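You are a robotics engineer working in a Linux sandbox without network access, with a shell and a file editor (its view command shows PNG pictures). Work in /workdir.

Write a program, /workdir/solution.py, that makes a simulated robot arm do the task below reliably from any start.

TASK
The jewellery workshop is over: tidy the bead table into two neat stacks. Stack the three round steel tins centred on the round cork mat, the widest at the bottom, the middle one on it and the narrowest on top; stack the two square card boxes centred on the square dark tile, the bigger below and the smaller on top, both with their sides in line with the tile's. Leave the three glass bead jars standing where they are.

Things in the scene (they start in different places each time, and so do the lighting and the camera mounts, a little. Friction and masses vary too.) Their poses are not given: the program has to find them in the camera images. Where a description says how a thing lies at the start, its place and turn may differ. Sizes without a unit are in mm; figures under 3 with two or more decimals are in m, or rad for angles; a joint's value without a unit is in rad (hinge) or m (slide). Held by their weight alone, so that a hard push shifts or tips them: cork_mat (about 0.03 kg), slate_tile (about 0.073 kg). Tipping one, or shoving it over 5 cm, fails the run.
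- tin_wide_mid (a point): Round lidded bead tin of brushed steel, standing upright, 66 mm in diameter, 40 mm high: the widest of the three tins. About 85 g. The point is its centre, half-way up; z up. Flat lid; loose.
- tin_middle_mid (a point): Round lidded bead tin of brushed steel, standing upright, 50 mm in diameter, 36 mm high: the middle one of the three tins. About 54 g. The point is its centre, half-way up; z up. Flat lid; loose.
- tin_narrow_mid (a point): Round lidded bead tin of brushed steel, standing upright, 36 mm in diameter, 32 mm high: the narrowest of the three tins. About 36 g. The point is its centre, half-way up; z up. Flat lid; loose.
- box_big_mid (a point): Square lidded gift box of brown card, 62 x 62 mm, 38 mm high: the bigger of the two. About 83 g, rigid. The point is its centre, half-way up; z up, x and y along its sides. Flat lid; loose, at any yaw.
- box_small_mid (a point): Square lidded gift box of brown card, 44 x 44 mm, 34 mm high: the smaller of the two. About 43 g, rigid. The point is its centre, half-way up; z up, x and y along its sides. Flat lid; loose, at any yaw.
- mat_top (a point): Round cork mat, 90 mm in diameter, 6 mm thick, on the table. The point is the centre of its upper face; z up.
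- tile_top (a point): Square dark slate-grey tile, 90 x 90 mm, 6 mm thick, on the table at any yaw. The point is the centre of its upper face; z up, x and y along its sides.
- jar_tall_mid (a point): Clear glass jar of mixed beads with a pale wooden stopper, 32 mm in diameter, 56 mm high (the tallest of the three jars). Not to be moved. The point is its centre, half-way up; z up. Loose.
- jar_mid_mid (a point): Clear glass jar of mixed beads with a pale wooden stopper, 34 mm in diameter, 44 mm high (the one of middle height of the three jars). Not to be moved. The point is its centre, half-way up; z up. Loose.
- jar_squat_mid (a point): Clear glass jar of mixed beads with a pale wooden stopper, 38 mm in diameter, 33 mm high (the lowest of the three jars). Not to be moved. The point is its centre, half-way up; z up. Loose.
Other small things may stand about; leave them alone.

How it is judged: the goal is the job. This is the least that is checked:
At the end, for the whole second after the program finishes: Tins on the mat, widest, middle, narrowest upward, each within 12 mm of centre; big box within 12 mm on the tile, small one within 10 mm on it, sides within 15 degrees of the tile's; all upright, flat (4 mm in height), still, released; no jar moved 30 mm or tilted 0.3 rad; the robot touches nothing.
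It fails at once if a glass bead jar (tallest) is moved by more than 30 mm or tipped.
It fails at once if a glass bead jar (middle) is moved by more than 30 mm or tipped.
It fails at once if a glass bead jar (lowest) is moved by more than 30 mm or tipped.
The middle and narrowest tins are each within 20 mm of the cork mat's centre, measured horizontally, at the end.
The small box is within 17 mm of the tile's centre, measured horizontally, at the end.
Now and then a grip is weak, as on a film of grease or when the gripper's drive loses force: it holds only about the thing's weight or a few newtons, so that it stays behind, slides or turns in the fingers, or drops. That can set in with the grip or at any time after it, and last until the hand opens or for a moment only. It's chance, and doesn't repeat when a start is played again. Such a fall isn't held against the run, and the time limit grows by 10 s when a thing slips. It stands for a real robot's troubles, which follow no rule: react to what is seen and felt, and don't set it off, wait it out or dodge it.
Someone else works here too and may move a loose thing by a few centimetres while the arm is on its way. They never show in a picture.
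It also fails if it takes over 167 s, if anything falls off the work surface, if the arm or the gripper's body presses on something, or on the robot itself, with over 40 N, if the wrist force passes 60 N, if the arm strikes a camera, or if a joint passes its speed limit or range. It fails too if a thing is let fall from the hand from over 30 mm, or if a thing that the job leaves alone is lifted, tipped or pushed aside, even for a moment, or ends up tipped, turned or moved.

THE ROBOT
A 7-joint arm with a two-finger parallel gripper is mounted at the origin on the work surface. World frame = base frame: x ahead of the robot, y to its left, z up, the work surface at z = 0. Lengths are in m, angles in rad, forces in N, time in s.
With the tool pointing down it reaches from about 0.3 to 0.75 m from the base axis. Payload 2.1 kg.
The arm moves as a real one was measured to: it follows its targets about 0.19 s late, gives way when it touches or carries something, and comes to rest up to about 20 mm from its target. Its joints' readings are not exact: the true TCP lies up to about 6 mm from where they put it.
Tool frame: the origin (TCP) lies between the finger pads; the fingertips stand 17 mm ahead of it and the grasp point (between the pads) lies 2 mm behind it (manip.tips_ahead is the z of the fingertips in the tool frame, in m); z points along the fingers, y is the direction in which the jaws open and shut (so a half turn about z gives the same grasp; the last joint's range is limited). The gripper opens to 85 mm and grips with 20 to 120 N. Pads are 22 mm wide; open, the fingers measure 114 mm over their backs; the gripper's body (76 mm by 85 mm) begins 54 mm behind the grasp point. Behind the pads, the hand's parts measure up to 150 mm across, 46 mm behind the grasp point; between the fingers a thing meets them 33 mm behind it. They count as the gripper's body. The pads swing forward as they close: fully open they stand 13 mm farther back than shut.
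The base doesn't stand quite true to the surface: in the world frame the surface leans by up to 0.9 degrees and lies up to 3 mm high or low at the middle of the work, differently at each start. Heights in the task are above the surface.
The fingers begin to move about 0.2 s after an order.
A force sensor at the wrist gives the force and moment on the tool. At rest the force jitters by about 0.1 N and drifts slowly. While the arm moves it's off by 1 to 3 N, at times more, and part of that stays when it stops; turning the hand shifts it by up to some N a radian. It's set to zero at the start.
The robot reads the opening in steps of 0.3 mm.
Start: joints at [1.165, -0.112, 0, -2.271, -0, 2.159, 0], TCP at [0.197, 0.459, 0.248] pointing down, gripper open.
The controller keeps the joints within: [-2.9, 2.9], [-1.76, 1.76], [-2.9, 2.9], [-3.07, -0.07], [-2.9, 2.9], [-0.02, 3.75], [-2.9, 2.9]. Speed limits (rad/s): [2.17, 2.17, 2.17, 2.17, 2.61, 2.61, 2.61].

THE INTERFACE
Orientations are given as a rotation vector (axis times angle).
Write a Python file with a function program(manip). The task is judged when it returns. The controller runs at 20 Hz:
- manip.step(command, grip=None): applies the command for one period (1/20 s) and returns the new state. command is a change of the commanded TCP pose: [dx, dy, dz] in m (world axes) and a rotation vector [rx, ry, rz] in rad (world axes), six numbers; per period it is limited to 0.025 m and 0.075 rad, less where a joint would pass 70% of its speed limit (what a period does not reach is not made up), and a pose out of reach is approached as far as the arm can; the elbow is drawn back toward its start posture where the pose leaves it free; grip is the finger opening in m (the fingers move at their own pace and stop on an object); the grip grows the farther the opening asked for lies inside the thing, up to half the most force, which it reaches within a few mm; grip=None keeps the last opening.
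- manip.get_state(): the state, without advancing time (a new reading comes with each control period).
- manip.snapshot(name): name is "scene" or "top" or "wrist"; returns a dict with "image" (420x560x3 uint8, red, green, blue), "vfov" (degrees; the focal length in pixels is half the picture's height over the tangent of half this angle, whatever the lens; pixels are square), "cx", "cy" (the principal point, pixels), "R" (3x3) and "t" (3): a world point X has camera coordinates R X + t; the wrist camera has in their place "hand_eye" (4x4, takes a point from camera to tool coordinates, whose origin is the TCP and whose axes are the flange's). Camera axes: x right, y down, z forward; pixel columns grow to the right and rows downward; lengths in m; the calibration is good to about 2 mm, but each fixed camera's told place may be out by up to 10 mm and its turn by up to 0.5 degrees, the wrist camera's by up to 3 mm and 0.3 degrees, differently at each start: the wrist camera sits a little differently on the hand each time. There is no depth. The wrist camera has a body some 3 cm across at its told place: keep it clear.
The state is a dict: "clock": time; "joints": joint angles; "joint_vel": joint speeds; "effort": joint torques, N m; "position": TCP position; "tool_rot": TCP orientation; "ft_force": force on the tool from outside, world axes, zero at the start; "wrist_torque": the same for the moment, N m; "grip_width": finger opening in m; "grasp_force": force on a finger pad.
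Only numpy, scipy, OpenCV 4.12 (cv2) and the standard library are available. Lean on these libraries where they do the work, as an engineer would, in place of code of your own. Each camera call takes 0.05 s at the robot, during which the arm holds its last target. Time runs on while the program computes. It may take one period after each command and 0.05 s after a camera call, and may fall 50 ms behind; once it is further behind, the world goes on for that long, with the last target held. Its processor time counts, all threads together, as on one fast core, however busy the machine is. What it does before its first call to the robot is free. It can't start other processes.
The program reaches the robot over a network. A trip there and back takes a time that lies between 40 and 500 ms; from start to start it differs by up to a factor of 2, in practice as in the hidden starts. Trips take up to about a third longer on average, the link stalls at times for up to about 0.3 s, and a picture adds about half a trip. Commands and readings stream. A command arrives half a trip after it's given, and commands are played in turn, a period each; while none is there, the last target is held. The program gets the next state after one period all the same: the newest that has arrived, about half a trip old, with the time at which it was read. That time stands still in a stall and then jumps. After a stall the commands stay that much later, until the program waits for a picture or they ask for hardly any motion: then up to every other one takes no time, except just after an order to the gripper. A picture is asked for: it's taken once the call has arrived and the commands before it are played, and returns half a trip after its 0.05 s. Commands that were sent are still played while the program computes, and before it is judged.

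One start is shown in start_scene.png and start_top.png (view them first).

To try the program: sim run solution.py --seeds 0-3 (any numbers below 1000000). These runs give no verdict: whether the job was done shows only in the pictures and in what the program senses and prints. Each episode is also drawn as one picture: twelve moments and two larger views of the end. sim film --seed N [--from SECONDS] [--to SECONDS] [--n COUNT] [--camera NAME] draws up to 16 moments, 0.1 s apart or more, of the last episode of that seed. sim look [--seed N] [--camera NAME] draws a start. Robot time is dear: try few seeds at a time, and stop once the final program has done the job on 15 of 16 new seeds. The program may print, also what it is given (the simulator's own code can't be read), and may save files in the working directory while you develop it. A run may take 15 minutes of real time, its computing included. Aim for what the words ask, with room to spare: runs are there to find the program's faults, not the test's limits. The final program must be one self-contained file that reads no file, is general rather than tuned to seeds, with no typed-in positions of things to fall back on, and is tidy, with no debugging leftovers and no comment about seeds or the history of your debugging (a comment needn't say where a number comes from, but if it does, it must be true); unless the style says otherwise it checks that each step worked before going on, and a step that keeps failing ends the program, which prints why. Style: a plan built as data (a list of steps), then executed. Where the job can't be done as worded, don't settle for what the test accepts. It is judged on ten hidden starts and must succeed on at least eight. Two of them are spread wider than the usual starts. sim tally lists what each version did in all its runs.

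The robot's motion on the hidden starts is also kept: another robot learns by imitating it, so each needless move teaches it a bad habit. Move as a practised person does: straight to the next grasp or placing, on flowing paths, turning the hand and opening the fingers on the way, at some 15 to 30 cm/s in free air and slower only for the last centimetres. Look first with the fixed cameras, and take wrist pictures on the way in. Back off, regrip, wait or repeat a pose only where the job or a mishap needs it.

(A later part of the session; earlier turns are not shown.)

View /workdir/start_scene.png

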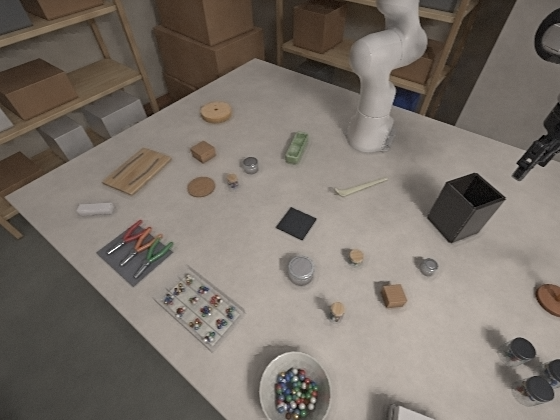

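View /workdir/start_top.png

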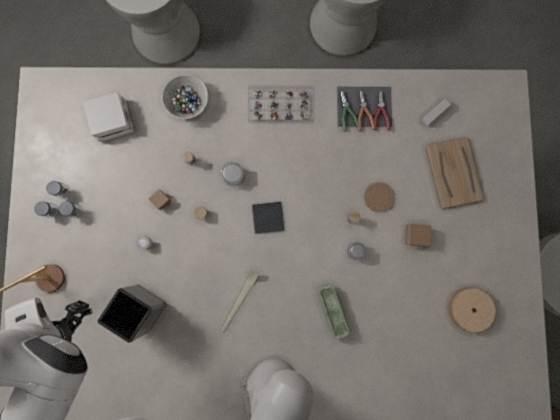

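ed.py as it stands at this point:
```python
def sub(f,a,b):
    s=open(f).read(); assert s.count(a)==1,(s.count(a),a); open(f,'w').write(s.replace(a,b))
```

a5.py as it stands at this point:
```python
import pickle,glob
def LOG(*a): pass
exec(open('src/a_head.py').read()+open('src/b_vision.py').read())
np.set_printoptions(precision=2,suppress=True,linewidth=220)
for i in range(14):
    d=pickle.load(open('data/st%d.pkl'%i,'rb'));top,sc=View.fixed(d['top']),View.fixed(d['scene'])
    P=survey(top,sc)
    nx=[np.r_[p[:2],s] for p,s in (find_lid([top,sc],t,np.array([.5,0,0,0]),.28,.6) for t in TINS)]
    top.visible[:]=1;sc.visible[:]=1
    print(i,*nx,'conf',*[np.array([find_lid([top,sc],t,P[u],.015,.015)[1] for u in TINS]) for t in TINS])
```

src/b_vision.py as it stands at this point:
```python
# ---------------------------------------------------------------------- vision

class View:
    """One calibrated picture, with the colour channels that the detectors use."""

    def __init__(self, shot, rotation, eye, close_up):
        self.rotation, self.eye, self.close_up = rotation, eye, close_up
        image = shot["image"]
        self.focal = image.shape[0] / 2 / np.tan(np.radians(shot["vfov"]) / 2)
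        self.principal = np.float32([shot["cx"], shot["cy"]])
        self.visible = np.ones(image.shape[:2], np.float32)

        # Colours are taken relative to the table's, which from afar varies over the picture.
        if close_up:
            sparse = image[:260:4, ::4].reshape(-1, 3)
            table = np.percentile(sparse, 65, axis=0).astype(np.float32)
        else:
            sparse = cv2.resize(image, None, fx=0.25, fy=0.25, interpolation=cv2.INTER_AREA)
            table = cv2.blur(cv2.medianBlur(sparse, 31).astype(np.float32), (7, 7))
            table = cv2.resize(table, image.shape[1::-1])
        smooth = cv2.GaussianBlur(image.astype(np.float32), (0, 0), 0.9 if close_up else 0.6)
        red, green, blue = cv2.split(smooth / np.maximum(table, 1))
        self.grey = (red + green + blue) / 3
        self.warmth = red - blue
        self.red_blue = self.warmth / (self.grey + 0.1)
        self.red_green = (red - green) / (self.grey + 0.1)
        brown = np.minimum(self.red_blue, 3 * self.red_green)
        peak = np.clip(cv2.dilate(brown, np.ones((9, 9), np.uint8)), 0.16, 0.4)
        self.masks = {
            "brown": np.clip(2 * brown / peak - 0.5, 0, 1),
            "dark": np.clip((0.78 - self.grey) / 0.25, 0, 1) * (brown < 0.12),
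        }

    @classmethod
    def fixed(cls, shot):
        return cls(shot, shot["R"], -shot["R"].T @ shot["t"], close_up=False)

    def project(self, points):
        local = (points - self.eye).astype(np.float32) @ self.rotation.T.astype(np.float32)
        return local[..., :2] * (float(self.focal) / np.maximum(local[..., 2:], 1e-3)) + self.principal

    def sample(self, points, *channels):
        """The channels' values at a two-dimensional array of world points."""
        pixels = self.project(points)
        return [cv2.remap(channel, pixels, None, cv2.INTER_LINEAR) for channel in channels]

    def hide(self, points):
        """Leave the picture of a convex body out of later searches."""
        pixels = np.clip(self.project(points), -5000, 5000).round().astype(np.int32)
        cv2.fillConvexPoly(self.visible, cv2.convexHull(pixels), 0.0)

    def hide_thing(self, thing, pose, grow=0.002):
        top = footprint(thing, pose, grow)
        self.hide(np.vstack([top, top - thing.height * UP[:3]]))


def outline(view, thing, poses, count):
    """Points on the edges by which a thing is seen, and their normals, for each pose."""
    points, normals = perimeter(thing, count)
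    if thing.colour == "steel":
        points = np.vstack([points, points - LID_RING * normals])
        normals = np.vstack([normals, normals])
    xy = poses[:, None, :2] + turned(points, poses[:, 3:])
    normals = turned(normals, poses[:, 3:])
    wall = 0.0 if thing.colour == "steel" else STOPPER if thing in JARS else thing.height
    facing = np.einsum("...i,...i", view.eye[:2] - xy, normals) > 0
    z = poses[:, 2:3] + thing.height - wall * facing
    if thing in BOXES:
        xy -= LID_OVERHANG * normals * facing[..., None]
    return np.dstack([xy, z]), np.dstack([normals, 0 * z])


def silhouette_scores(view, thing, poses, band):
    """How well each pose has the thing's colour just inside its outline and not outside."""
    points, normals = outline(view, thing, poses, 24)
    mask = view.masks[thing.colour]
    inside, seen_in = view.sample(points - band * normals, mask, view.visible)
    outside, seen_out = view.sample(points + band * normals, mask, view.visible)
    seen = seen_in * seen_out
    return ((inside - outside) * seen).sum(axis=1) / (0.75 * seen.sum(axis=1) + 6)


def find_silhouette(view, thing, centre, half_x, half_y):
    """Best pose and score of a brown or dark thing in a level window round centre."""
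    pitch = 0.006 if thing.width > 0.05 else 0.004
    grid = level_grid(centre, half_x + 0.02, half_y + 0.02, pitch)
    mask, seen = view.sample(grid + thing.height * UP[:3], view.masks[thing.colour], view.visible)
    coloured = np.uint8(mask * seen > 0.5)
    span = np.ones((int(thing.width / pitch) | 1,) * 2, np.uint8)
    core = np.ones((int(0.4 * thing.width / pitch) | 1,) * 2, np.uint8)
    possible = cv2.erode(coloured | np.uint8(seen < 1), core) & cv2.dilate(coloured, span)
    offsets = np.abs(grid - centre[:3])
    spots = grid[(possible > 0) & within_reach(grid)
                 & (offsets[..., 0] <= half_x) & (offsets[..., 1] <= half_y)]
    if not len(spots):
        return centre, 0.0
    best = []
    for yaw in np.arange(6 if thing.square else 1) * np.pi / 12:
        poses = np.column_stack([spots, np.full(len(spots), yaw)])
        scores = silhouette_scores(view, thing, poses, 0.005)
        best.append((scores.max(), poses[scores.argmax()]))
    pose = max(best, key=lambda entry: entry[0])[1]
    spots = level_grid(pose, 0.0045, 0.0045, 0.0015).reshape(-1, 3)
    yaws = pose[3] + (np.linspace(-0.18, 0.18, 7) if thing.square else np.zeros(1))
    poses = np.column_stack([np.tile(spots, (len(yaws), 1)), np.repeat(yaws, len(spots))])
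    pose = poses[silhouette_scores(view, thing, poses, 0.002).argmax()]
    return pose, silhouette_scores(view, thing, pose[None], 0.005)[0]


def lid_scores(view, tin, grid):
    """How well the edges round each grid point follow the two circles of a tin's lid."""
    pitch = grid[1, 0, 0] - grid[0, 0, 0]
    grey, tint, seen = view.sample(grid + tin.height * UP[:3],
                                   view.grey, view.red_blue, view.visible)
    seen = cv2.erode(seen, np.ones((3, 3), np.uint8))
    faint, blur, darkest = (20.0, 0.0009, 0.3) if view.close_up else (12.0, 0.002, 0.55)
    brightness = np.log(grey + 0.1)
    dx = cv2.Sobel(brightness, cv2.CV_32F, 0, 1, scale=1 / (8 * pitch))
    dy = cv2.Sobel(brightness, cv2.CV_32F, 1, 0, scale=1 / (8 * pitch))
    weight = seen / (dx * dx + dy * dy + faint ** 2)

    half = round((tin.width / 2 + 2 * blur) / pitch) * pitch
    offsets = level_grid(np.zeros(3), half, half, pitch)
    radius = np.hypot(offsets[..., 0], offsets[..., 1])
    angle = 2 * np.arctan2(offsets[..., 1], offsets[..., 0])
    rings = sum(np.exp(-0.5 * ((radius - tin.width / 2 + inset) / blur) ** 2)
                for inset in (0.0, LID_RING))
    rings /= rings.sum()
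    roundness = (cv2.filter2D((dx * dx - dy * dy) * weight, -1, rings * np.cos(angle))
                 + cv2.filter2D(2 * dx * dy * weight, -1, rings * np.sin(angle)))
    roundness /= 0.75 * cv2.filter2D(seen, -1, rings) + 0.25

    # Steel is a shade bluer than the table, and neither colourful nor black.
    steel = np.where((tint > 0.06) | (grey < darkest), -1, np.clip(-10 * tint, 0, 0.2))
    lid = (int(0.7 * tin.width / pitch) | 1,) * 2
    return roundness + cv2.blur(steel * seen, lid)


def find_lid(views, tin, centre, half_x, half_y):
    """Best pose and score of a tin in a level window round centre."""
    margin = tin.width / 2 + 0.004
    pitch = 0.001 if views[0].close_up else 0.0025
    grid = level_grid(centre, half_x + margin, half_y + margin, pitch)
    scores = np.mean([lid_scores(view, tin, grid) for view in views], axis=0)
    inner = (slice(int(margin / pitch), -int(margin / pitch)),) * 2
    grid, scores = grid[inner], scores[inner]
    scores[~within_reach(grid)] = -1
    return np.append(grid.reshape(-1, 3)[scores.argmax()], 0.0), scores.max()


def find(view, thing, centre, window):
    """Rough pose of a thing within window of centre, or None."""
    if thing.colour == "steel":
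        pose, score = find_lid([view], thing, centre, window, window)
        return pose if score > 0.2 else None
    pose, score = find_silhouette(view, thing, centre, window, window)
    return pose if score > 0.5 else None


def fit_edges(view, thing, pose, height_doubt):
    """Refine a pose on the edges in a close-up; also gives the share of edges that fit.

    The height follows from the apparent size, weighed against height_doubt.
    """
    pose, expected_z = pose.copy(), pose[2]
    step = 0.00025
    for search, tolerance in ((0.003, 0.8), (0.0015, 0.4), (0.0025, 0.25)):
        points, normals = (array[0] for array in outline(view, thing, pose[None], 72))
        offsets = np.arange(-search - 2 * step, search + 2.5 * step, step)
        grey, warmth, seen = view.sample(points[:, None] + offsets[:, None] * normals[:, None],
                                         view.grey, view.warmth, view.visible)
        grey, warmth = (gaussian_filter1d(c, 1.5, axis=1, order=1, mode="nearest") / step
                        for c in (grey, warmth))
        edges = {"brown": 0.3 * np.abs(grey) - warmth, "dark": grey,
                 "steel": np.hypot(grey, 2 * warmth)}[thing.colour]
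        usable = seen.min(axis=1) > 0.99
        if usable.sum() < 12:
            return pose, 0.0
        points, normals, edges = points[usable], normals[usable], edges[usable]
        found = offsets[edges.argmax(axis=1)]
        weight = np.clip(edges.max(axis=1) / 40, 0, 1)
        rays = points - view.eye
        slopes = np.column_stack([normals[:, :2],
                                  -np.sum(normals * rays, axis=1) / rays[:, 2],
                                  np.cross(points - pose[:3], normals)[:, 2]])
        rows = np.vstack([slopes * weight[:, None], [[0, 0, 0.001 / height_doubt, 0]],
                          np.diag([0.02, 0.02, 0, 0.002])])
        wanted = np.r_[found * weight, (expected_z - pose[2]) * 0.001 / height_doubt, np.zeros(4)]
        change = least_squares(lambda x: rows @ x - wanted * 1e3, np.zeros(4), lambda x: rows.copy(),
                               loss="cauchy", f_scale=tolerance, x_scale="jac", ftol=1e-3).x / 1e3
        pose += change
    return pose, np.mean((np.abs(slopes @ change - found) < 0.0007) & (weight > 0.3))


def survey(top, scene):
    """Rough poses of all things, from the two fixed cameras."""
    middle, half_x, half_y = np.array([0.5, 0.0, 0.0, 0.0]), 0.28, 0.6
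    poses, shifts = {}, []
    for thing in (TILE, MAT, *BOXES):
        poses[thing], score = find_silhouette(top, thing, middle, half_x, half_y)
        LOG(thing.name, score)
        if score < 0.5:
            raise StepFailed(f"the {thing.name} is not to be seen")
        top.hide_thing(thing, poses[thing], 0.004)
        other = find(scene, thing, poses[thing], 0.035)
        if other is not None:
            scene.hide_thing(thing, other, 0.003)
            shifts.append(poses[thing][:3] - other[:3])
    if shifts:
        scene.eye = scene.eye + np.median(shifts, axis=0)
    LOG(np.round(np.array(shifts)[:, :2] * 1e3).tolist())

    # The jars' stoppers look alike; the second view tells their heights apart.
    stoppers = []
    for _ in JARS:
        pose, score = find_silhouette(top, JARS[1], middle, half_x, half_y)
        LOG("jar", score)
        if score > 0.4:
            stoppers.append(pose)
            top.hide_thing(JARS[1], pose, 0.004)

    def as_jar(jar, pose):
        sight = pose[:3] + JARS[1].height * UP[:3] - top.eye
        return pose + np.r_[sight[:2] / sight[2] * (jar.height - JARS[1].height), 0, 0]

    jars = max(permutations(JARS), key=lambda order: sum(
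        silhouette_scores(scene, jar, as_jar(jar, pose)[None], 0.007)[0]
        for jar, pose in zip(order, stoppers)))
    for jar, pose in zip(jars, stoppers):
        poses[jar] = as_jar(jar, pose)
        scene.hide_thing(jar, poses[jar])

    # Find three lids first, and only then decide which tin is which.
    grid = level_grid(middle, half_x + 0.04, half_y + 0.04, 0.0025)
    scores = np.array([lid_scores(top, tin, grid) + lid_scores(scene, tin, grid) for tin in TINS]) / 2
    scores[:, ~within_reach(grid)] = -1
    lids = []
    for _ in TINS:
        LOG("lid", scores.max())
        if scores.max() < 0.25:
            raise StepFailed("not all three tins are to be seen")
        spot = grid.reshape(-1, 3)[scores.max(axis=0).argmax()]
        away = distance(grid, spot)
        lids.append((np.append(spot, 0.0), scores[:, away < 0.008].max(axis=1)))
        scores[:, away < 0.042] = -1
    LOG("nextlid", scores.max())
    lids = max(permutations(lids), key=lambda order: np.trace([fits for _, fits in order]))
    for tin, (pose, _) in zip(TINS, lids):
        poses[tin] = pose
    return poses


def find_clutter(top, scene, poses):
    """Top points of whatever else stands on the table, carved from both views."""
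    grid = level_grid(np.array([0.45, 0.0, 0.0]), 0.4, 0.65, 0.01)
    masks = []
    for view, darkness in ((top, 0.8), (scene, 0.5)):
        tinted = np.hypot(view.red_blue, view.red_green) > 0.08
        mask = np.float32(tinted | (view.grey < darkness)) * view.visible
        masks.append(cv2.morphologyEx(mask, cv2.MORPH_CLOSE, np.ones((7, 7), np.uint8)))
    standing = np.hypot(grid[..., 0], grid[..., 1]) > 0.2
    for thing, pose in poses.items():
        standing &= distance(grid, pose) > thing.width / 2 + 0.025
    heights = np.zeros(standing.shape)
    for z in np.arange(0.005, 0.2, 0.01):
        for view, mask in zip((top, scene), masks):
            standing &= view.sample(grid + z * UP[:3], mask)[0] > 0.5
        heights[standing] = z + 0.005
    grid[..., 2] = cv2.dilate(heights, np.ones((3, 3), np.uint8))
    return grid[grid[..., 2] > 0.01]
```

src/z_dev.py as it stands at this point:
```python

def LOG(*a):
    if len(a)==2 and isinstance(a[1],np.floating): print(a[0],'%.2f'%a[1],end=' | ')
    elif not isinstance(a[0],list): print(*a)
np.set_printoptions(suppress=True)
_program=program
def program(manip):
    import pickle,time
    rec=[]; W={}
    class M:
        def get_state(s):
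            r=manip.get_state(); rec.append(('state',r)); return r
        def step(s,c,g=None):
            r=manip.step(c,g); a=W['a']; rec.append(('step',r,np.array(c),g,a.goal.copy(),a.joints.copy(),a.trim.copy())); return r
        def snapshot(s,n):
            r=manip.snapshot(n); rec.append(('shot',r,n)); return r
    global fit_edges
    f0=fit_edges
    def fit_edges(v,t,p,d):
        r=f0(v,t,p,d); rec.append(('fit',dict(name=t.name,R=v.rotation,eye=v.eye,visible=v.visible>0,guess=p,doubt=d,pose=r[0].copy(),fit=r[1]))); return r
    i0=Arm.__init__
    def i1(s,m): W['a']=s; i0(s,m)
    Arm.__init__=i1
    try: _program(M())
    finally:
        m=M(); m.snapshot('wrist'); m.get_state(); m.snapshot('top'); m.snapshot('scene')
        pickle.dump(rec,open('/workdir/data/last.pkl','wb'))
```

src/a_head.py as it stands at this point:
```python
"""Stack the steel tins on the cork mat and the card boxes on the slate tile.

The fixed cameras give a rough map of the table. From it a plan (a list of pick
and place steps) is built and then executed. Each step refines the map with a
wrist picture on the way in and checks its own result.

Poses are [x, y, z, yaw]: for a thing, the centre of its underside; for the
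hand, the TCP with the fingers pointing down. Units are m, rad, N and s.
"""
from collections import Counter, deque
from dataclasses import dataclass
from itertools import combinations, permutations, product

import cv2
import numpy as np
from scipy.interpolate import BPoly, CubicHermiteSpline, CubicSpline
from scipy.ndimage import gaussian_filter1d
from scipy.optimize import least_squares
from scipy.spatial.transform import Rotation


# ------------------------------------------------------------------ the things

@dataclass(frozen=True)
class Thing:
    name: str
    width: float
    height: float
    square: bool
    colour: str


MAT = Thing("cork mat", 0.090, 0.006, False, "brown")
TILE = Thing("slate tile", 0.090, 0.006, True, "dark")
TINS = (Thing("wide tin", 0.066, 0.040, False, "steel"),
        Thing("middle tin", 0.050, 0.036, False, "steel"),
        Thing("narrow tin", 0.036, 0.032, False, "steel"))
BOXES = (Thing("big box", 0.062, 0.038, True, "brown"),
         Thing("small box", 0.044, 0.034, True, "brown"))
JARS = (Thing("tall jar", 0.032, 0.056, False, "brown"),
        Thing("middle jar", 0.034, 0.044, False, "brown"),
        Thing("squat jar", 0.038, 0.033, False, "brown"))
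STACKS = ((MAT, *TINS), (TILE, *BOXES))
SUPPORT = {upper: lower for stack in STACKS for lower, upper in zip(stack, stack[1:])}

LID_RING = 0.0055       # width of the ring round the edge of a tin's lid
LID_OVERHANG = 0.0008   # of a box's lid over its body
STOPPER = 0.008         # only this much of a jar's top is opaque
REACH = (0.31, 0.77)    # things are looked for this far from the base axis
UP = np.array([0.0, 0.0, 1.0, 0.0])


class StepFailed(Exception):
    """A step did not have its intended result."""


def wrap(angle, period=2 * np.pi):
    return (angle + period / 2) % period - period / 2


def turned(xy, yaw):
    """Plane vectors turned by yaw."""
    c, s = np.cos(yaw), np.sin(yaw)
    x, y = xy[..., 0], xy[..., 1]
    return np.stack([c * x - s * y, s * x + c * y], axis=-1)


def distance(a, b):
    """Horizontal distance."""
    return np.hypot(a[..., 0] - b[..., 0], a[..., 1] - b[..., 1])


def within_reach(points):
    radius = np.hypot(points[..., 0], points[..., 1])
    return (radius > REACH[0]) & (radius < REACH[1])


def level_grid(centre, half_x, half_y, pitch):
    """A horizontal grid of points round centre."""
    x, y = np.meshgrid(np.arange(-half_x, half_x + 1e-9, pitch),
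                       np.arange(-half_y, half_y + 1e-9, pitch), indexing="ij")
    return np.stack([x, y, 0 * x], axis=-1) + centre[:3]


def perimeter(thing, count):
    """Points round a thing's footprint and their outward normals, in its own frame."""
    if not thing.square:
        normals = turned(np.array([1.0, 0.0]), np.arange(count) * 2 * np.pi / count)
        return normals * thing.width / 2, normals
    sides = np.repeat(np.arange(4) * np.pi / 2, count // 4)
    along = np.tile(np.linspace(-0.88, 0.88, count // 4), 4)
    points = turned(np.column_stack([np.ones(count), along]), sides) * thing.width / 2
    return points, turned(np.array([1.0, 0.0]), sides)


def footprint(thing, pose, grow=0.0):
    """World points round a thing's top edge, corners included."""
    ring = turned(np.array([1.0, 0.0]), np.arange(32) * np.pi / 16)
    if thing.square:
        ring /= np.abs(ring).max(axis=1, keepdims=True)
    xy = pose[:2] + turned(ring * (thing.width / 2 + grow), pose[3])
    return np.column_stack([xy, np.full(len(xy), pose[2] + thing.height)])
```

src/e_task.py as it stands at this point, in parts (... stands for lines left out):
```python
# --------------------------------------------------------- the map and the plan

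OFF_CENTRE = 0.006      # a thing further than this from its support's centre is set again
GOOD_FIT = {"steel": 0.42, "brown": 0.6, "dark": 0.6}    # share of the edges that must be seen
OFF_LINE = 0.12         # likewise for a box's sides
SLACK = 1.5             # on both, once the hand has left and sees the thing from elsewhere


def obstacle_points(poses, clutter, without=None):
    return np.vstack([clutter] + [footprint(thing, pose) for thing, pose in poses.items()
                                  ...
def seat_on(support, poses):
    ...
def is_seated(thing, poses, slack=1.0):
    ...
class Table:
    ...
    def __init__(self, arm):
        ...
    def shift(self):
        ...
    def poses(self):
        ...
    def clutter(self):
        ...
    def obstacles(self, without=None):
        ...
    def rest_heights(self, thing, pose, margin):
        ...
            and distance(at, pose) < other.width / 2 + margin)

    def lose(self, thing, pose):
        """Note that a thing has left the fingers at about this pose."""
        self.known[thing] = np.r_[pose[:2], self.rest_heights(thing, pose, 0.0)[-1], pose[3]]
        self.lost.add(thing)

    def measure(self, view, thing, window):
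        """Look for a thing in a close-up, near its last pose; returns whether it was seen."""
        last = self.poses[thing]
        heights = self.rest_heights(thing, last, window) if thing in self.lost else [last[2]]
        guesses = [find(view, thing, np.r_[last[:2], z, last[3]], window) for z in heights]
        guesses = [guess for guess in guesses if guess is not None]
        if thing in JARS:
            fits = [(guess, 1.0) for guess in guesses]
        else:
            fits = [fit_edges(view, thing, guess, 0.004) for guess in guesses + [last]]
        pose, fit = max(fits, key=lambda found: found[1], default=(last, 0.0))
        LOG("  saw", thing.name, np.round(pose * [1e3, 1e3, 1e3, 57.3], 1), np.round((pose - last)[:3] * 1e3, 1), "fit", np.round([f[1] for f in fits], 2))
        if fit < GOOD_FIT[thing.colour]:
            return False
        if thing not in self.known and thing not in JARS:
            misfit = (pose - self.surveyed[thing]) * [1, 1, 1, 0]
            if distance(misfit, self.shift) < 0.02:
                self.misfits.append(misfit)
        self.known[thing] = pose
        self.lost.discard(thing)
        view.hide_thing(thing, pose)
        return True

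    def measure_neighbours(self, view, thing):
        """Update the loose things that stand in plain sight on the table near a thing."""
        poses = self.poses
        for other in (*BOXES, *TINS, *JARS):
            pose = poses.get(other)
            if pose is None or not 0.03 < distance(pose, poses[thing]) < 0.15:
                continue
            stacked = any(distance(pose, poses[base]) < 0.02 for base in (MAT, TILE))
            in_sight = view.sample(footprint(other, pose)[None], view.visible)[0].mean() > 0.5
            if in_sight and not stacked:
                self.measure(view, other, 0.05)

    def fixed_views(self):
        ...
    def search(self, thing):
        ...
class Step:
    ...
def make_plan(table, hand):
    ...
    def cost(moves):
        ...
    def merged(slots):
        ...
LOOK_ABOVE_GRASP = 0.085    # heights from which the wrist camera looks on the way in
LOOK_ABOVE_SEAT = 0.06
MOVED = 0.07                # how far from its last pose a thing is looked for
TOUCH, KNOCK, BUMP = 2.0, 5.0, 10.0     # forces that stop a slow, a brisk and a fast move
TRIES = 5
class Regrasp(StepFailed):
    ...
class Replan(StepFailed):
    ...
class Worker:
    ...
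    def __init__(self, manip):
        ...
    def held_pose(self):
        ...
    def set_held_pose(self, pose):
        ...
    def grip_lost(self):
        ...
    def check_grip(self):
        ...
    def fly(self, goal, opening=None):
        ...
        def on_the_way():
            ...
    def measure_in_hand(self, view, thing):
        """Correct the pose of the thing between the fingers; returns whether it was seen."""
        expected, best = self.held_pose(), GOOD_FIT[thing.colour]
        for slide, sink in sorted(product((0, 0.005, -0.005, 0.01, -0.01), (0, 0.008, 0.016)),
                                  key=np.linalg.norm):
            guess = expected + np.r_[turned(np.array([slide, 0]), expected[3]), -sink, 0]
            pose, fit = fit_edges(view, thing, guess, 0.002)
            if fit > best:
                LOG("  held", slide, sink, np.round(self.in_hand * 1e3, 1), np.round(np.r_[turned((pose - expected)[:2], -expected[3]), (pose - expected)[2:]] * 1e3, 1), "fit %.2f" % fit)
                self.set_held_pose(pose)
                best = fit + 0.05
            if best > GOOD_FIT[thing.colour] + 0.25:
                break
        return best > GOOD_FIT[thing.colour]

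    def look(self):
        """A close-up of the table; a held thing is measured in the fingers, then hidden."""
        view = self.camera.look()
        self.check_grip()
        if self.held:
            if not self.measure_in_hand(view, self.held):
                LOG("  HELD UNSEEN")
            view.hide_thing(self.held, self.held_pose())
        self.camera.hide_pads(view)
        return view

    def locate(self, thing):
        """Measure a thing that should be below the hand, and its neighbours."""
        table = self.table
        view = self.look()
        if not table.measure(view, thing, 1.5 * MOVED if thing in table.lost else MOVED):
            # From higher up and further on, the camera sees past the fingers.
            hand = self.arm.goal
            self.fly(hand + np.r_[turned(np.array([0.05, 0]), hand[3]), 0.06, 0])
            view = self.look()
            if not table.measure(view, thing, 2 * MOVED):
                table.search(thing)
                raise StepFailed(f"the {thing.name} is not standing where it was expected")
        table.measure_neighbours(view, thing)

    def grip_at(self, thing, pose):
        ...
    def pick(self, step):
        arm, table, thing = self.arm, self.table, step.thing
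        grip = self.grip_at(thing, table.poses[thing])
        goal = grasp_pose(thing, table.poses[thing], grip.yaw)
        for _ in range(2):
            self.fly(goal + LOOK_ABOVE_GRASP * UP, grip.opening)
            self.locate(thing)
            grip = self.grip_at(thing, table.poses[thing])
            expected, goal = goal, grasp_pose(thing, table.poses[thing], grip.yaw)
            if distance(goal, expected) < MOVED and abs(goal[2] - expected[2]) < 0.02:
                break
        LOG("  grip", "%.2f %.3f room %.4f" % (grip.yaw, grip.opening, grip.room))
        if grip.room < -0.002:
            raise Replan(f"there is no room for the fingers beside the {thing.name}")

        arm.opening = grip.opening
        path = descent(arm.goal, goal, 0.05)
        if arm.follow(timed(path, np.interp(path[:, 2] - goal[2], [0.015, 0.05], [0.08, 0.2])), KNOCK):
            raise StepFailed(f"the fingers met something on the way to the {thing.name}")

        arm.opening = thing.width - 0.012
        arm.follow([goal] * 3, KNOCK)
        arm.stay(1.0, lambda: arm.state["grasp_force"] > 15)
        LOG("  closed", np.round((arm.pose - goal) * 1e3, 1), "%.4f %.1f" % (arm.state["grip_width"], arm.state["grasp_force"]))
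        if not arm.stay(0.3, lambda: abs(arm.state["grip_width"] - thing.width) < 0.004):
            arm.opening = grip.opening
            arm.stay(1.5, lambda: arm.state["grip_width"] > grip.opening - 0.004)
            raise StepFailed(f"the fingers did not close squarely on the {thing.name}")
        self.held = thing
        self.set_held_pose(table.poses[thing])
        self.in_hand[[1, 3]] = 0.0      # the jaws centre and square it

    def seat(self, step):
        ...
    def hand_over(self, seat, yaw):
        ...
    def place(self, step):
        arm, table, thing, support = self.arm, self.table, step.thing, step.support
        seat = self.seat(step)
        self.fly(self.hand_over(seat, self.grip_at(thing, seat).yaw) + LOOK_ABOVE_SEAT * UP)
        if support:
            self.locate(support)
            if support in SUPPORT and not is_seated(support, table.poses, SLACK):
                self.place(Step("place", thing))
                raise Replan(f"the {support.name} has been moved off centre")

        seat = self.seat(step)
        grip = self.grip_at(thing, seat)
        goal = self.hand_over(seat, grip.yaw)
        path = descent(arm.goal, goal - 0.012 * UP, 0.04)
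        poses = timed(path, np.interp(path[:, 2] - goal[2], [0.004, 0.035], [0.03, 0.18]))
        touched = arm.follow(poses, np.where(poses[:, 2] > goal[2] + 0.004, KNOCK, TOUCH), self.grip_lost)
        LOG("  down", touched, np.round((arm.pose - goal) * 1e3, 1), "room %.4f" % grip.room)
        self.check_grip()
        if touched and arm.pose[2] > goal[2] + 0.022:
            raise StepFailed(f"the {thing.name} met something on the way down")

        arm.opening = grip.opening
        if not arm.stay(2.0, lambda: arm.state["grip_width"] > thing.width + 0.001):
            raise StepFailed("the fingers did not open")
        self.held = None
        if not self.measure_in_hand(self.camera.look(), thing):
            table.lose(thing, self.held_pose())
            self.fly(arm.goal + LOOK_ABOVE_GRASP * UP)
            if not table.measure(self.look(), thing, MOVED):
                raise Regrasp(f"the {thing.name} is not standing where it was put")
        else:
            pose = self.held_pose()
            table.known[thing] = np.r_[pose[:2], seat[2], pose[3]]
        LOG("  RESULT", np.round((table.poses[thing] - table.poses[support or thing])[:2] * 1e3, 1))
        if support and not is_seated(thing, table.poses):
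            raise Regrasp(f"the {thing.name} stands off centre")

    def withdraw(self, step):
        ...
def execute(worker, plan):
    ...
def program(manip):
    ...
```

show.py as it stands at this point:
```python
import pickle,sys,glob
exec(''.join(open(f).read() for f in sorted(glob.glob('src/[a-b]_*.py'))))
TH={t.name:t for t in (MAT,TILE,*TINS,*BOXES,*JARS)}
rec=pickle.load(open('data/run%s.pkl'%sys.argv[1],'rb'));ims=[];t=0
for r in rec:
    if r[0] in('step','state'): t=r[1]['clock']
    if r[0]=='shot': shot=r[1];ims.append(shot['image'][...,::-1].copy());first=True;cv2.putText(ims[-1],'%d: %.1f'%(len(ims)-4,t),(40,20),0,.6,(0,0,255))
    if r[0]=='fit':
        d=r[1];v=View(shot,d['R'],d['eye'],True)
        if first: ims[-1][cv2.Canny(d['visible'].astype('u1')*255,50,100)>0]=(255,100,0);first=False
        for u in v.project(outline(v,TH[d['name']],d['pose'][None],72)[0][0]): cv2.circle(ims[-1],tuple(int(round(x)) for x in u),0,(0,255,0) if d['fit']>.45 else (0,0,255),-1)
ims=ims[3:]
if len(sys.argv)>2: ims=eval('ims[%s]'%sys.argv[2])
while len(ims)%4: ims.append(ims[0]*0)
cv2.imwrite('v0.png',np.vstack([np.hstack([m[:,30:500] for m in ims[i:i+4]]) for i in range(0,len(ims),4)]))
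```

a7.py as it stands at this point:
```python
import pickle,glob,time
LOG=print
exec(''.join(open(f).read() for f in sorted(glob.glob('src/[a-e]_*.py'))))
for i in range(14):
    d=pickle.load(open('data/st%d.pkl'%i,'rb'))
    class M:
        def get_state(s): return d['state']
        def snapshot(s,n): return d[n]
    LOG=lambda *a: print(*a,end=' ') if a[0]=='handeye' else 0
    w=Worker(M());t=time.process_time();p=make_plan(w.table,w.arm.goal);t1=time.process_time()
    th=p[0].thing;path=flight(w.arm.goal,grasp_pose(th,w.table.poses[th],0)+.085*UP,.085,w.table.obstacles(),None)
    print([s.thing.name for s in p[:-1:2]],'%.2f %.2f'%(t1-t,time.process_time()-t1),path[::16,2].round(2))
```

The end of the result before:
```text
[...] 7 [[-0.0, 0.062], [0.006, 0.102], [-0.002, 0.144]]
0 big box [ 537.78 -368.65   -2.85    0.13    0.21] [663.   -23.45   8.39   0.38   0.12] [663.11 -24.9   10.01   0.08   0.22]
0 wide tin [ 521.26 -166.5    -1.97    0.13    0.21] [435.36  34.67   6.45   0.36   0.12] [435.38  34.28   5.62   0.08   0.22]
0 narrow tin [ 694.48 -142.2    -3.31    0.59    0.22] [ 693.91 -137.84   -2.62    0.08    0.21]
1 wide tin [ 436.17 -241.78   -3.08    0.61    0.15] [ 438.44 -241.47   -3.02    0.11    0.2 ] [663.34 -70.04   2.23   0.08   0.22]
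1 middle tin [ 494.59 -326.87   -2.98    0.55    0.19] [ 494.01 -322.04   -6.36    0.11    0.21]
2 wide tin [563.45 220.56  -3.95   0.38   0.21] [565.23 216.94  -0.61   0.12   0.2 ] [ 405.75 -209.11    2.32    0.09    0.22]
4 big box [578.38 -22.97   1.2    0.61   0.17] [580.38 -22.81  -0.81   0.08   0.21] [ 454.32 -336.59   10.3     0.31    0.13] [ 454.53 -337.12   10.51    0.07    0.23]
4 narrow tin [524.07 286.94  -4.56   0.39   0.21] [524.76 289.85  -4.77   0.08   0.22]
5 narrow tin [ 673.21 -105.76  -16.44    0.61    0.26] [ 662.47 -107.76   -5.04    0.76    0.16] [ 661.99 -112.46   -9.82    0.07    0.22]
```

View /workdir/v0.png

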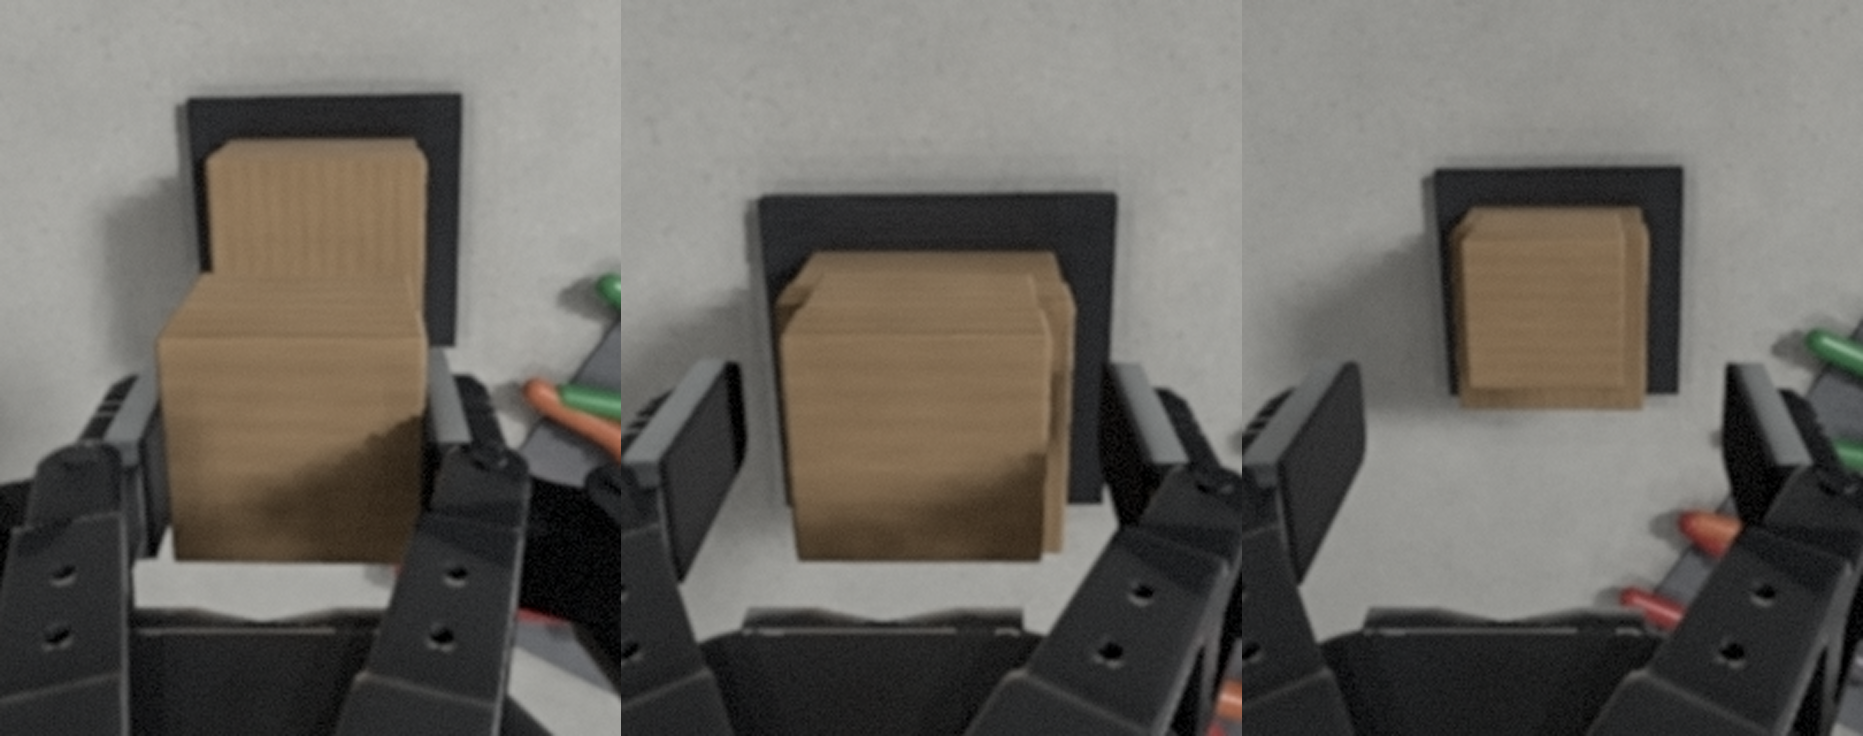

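```bash
cd /workdir; python3 - <<'E'
from ed import sub
f='src/b_vision.py'
s=open(f).read()
a=s.index("def outline(");b=s.index("def silhouette_scores")
s=s[:a]+'''def top_edge(thing, poses, count):
    """Points round a thing's top and their outward normals, for each pose."""
    points, normals = perimeter(thing, count)
    z = np.repeat(poses[:, 2:3] + thing.height, count, axis=1)
    return (np.dstack([poses[:, None, :2] + turned(points, poses[:, 3:]), z]),
            np.dstack([turned(normals, poses[:, 3:]), 0 * z]))


def faces_camera(view, points, normals):
    return np.einsum("...i,...i", view.eye - points, normals) > 0


def model_edges(view, thing, pose):
    """Points on the edges that a thing shows in a close-up, and their normals."""
    (points,), (normals,) = top_edge(thing, pose[None], 72)
    if thing in TINS:
        return np.vstack([points - inset * normals for inset in LID_CIRCLES]), np.vstack([normals] * 2)
    near = faces_camera(view, points, normals)
    foot = points[near] - thing.height * UP[:3]
    if thing in BOXES:
        return (np.vstack([points, foot - LID_OVERHANG * normals[near]]),
                np.vstack([normals, normals[near]]))
    points[near] = foot
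    return points, normals


def best_pose(score, spots, yaws):
    """The pose that scores highest among these places and yaws, and its score."""
    best = []
    for yaw in yaws:
        poses = np.insert(spots.reshape(-1, 3), 3, yaw, axis=1)
        scores = score(poses)
        best.append((poses[scores.argmax()], scores.max()))
    return max(best, key=lambda found: found[1])


'''+s[b:]
s=s.replace('''    points, normals = outline(view, thing, poses, 24)
''','''    points, normals = top_edge(thing, poses, 24)
    points[..., 2] -= faces_camera(view, points, normals) * (STOPPER if thing in JARS else thing.height)
''').replace("def silhouette_scores(view, thing, poses, band)","def silhouette_scores(view, thing, band, poses)").replace("as_jar(jar, pose)[None], 0.007)","0.007, as_jar(jar, pose)[None])")
a=s.index("    best = []\n    for yaw in np.arange(6");b=s.index("def lid_scores")
s=s[:a]+'''    pose, _ = best_pose(partial(silhouette_scores, view, thing, 0.005), spots,
                        np.arange(6 if thing.square else 1) * np.pi / 12)
    pose, _ = best_pose(partial(silhouette_scores, view, thing, 0.002),
                        level_grid(pose, 0.0045, 0.0045, 0.0015),
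                        pose[3] + np.linspace(-0.18, 0.18, 7) if thing.square else [0.0])
    return pose, silhouette_scores(view, thing, 0.005, pose[None])[0]


def find_box_on_box(view, thing, centre):
    """Best pose and score of a box that has no silhouette: by the shading at its lid's sides."""
    def shading(poses):
        points, normals = top_edge(thing, poses, 20)
        inside, seen = view.sample(points - 0.001 * normals, view.grey, view.visible)
        outside, = view.sample(points + 0.001 * normals, view.grey)
        steps = np.abs((inside - outside) * seen).reshape(len(poses), 4, -1)
        return (steps / (steps + 0.04)).mean(axis=2).prod(axis=1) ** 0.25

    return best_pose(shading, level_grid(centre, 0.024, 0.024, 0.0012), np.arange(24) * np.pi / 48)


'''+s[b:]
s=s.replace("for inset in (0.0, LID_RING))","for inset in LID_CIRCLES)")
a=s.index("def fit_edges");b=s.index("def survey")
s=s[:a]+'''@dataclass(frozen=True)
class Fit:
    pose: np.ndarray
    good: bool          # enough of the edges in sight were found
    support: float      # edges found less edges missed, for comparing fits


def fit_edges(view, thing, guess, height_doubt):
    """Refine a pose on the edges in a close-up.

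    The height follows from the apparent size, weighed against height_doubt.
    """
    pose, step = guess, 0.00025
    priors = np.diag([0.05, 0.05, 0.004 / height_doubt, 0.002])
    for search, tolerance in ((0.003, 0.0008), (0.0015, 0.0004), (0.0025, 0.0003)):
        points, normals = model_edges(view, thing, pose)
        offsets = np.arange(-search - 2 * step, search + 2.5 * step, step)
        grey, warmth, seen = view.sample(points[:, None] + offsets[:, None] * normals[:, None],
                                         view.grey, view.warmth, view.visible)
        grey, warmth = (gaussian_filter1d(c, 1.5, axis=1, order=1, mode="nearest") / step
                        for c in (grey, warmth))
        edges = {MAT: -warmth, TILE: grey}.get(thing, np.hypot(grey, 2 * warmth))
        in_sight = seen.min(axis=1) > 0.99
        found = offsets[edges.argmax(axis=1)]
        strength = np.clip(edges.max(axis=1) / 40, 0, 1) * in_sight
        rays = points - view.eye
        slopes = np.column_stack([normals[:, :2], -np.sum(normals * rays, axis=1) / rays[:, 2],
                                  np.cross(points - pose[:3], normals)[:, 2]])
        misses = 0 * found
        for _ in range(6):
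            weight = strength / np.hypot(1, misses / tolerance)
            change = np.linalg.lstsq(np.vstack([slopes * weight[:, None], priors]),
                                     np.r_[found * weight, priors @ (guess - pose)], rcond=None)[0]
            misses = slopes @ change - found
        pose = pose + change
    hits = np.sum((np.abs(misses) < 0.0007) & (strength > 0.3))
    good = hits > max(20, 0.45 * in_sight.sum()) and abs(pose[2] - guess[2]) < 3.5 * height_doubt
    return Fit(pose, good, (hits - 0.3 * in_sight.sum()) / len(points))


'''+s[b:]
open(f,'w').write(s)
f='src/a_head.py'
sub(f,"LID_RING = 0.0055       # width of the ring round the edge of a tin's lid","LID_CIRCLES = (0.0004, 0.0058)  # a tin's lid shows two circles, this far inside its radius")
sub(f,"from scipy.optimize import least_squares\n","")
sub(f,"from itertools","from functools import partial\nfrom itertools")

f='src/e_task.py'
s=open(f).read()
a=s.index("    def measure(self");b=s.index("        if thing not in self.known and")
s=s[:a]+'''    def measure(self, view, thing, window, height_doubt=0.005):
        """Look for a thing in a close-up, near its last pose; returns whether it was seen."""
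        poses = self.poses
        last = poses[thing]
        heights = self.rest_heights(thing, last, window) if thing in self.lost else [last[2]]
        guesses = [find(view, thing, np.r_[last[:2], z, last[3]], window) for z in heights]
        guesses = [guess for guess in guesses if guess is not None]
        if thing in JARS:
            fits = [Fit(guess, True, 0.0) for guess in guesses]
        else:
            if thing is BOXES[1] and heights[-1] > poses[BOXES[0]][2] + 0.02:
                guesses.append(find_box_on_box(view, thing, seat_on(BOXES[0], poses))[0])
            fits = [fit_edges(view, thing, guess, height_doubt) for guess in guesses + [last]]
        LOG("  look", thing.name, [(int(f.good), round(float(f.support), 2)) for f in fits])
        fits = [fit for fit in fits if fit.good and (thing not in self.lost or np.isclose(
            self.rest_heights(thing, fit.pose, 0.003)[-1], fit.pose[2], atol=0.014))]
        if not fits:
            return False
        pose = max(fits, key=lambda fit: fit.support).pose
        LOG("    saw", np.round(pose * [1e3, 1e3, 1e3, 57.3], 1), np.round((pose - last)[:3] * 1e3, 1))
'''+s[b:]
s=s.replace("def measure_neighbours(self, view, thing):","def measure_neighbours(self, view, thing, held):").replace("if pose is None or not 0.03","if pose is None or other is held or not 0.03").replace("self.measure(view, other, 0.05)","self.measure(view, other, 0.05, height_doubt=0.0025)").replace("measure_neighbours(view, thing)","measure_neighbours(view, thing, self.held)")
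a=s.index("GOOD_FIT = ");s=s[:a]+s[s.index("\n",a)+1:]
a=s.index("        expected, best = self.held_pose()");b=s.index("    def look(self)")
s=s[:a]+'''        expected, fits = self.held_pose(), []
        for slide, sink in product((0, 0.005, -0.005, 0.01, -0.01), (0, 0.008, 0.016)):
            guess = expected + np.r_[turned(np.array([slide, 0]), expected[3]), -sink, 0]
            fits.append(fit_edges(view, thing, guess, 0.004))
        best = max(fits, key=lambda fit: fit.support - 8 * np.linalg.norm((fit.pose - expected)[:3]))
        LOG("  held", np.round(self.in_hand * 1e3, 1), np.round(np.r_[turned((best.pose - expected)[:2], -expected[3]), (best.pose - expected)[2:]] * 1e3, 1), best.good, "%.2f" % best.support)
        if best.good:
            self.set_held_pose(best.pose)
        return best.good

'''+s[b:]
s=s.replace("            self.fly(goal + LOOK_ABOVE_GRASP * UP, grip.opening)","            # From a little higher, the fingers hide less of any close neighbours.\n            self.fly(goal + (LOOK_ABOVE_GRASP + 0.035 * (grip.room < 0.025)) * UP, grip.opening)")
s=s.replace("goal - 0.012 * UP","goal - 0.02 * UP").replace('''        if touched and arm.pose[2] > goal[2] + 0.022:
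            raise StepFailed(f"the {thing.name} met something on the way down")''','''        if not touched or arm.pose[2] > goal[2] + 0.022:
            raise StepFailed(f"the {thing.name} did not touch down at the height of its seat")''')
open(f,'w').write(s)
sub('src/z_dev.py',"pose=r[0].copy(),fit=r[1]","pose=r.pose.copy(),fit=float(r.good),support=r.support")
sub('show.py',"outline(v,TH[d['name']],d['pose'][None],72)[0][0]","model_edges(v,TH[d['name']],d['pose'])[0]")
E
cat > a12.py <<'E'
import pickle,glob,time,sys
LOG=lambda *a:0
src=''.join(open(f).read() for f in sorted(glob.glob('src/[a-e]_*.py')));exec(src.replace("Fit(pose, good,","Fit(pose, good*hits/max(1,in_sight.sum()),"))
np.set_printoptions(precision=1,suppress=True,linewidth=220)
TH={t.name:t for t in (MAT,TILE,*TINS,*BOXES,*JARS)}
for s in sys.argv[1:]:
    rec=pickle.load(open('data/run%s.pkl'%s,'rb'));print('seed',s)
    class M:
        def get_state(s): return st
        def snapshot(s,n): return shot
    cam=None
    for i,r in enumerate(rec):
        if r[0]=='shot' and r[2]=='wrist':
            shot=r[1];st=rec[i+1][1]
            if cam is None: cam=WristCamera(Arm(M()));continue
            v=cam.look()
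            if rec[i+2][0]!='fit':
                if t is BOXES[1]: cam.hide_pads(v);p,sc=find_box_on_box(v,t,bb+.038*UP);f=fit_edges(v,t,p,.005);print('  FINAL box on box',(f.pose-bb)*1e3,'%.2f %.2f %.2f'%(sc,f.good,f.support))
                continue
            d=rec[i+2][1];t=TH[d['name']];e=d['guess'];t0=time.process_time()
            if t is BOXES[0]: bb=d['pose']
            if st['position'][2]-e[2]>.05:
                cam.hide_pads(v);f=fit_edges(v,t,e,.005);print('  hover',t.name,(f.pose-d['pose'])*1e3,'%.2f %.2f'%(f.good,f.support))
                if t is BOXES[1] and e[2]>.03: p,sc=find_box_on_box(v,t,bb+.038*UP);f=fit_edges(v,t,p,.005);print('    box on box',(f.pose-bb)*1e3,'%.2f %.2f %.2f'%(sc,f.good,f.support),time.process_time()-t0)
                continue
            e=np.r_[st['position']-[0,0,.023],cam.arm.pose[3]]
            F=[fit_edges(v,t,e+np.r_[turned(np.array([a,0]),e[3]),-b,0],.004) for a,b in product((0,.005,-.005,.01,-.01),(0,.008,.016))]
            b=max(F,key=lambda f:f.support);o=[f.support for f in F if distance(f.pose,b.pose)>.003]
            print('  held',t.name,np.r_[turned((b.pose-e)[:2],-e[3]),(b.pose-e)[2:]]*1e3,'%.2f %.2f rival %.2f  t %.3f'%(b.good,b.support,max(o+[0]),time.process_time()-t0))
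E
OPENBLAS_NUM_THREADS=1 python3 a12.py 1 4 5
```

```text
seed 1
  hover big box [-0.1 -0.4  1.2  0.4] 0.99 0.69
  held big box [ 1.1 -0.8  0.5 -5.1] 0.80 0.31 rival 0.18  t 0.027
  held big box [-10.9  -0.    0.6 -11. ] 0.73 0.42 rival 0.39  t 0.026
  hover wide tin [-0.4  0.2  0.2  0. ] 0.62 0.32
  held wide tin [-3.1 -0.4  0.1 -0. ] 0.47 0.12 rival 0.09  t 0.028
  held wide tin [-0.2  0.5 -7.5 -0. ] 0.00 0.07 rival 0.06  t 0.027
  hover small box [ 0.  -0.1 -0.   0.6] 0.80 0.50
  held small box [ 0.8 -0.1 -0.8  4.5] 0.81 0.44 rival 0.13  t 0.025
  held small box [ 1.5 -0.3 -0.5  9.1] 0.74 0.44 rival 0.29  t 0.024
  hover middle tin [-0.5 -1.4  3.4 -0. ] 0.61 0.31
  held middle tin [-0.3 -0.8  1.7 -0. ] 0.57 0.22 rival 0.06  t 0.027
  held middle tin [ 0.8 -0.3  1.6 -0. ] 0.47 0.16 rival 0.04  t 0.027
  hover narrow tin [-1.7 -1.4  5.2 -0. ] 0.74 0.44
  held narrow tin [-1.9 -0.8 -0.6 -0. ] 0.75 0.40 rival 0.17  t 0.027
  held narrow tin [-2.6 -1.2 -0.7 -0. ] 0.84 0.54 rival 0.27  t 0.027
seed 4
  hover wide tin [-0.7 -0.8  2.3  0. ] 0.86 0.56
  held wide tin [-12.4   0.9 -15.9  -0. ] 0.00 0.05 rival 0.05  t 0.027
  held wide tin [ 0.3 -1.3  0.9 -0. ] 0.48 0.12 rival 0.08  t 0.027
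  hover middle tin [-0.8 -1.3  3.9  0. ] 0.75 0.45
  held middle tin [ 0.  -0.2  1.3  0. ] 0.77 0.37 rival 0.03  t 0.027
  held middle tin [ 0.7 -0.5  2.1  0. ] 0.63 0.27 rival 0.14  t 0.027
  hover narrow tin [-0.4 -0.1  0.4  0. ] 0.62 0.32
  held narrow tin [ 0.1 -0.1 -0.   0. ] 0.78 0.45 rival 0.14  t 0.026
  held narrow tin [-0.2 -0.4  0.5  0. ] 0.81 0.51 rival 0.12  t 0.027
  hover big box [-0.4  0.1  1.   0.3] 0.86 0.56
  held big box [ -1.2  -1.5   0.4 -16.2] 0.61 0.17 rival 0.13  t 0.024
  held big box [-1.1 -1.6  0.2 -4.9] 0.95 0.47 rival 0.24  t 0.025
  hover small box [-0.1  0.   0.3 -2.3] 0.87 0.57
  held small box [-1.8 -0.  -0.1 14.5] 0.67 0.27 rival 0.10  t 0.024
  held small box [-1.3 -1.4  0.1 12.5] 0.89 0.59 rival 0.24  t 0.024
  FINAL box on box [  2.   -1.8  37.4 -10.6] 0.68 0.99 0.69
seed 5
  hover wide tin [-0.5 -0.6  2.  -0. ] 0.81 0.51
  held wide tin [ 0.6 -1.   0.6 -0. ] 0.00 0.05 rival 0.04  t 0.028
  held wide tin [ 0.5 -0.6  1.1  0. ] 0.00 0.10 rival 0.07  t 0.027
  hover middle tin [-0.1 -0.1  0.4 -0. ] 0.77 0.47
  held middle tin [ 1.1 -0.4  0.7  0. ] 0.62 0.23 rival 0.03  t 0.027
  held middle tin [-0.4 -0.1  0.8  0. ] 0.65 0.32 rival 0.01  t 0.027
  hover big box [-0.1  1.2  4.2 10.1] 0.57 0.27
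  held big box [ 0.7 -2.3  0.3 -6. ] 0.84 0.34 rival 0.20  t 0.025
  held big box [  3.6   3.5  -7.6 -12.2] 0.86 0.41 rival 0.32  t 0.025
  hover narrow tin [-0.8  1.8  5.1  0. ] 0.69 0.39
  held narrow tin [-0.2 -0.1  0.   0. ] 0.84 0.47 rival 0.12  t 0.027
  held narrow tin [-0.1 -0.3 -0.  -0. ] 0.85 0.55 rival 0.10  t 0.027
  hover small box [-0.  -0.1 -0.7 -0.8] 0.92 0.62
  held small box [-2.   0.2 -0.8 -5.4] 0.78 0.42 rival 0.24  t 0.025
  held small box [ -2.6   0.6  -0.5 -11.7] 0.74 0.44 rival 0.26  t 0.024
  hover small box [  0.   -7.4 -25.1  23.4] 0.60 0.30
    box on box [ -12.4   20.    38.3 1578.5] 0.60 0.54 0.24 0.07077101699999999
  hover small box [ 2.7 -0.8 -8.1 -0.2] 0.62 0.32
    box on box [  -8.4   13.8   38.4 1583.2] 0.57 0.89 0.59 0.07333229799999996
  hover small box [ 0.4 -0.3 -1.3 -5.8] 0.68 0.38
    box on box [  -7.9   13.4   38.5 1585.3] 0.58 0.98 0.68 0.07194081799999985
  hover small box [ 0.1 -0.  -0.4  0.1] 0.66 0.36
    box on box [  -7.8   13.5   38.4 1587.2] 0.59 1.00 0.70 0.07342268799999996
  hover small box [ 0.1  0.1 -0.2  0. ] 0.68 0.38
    box on box [  -7.8   13.7   38.5 1589.4] 0.61 0.99 0.69 0.07523254899999987
  hover small box [ 0.1 -0.1 -0.3 -5.7] 0.77 0.47
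    box on box [  -7.8   13.6   38.5 1583. ] 0.58 0.88 0.58 0.07413860799999972
  FINAL box on box [  -8.2   13.6   38.7 1547.2] 0.67 0.54 0.24
```

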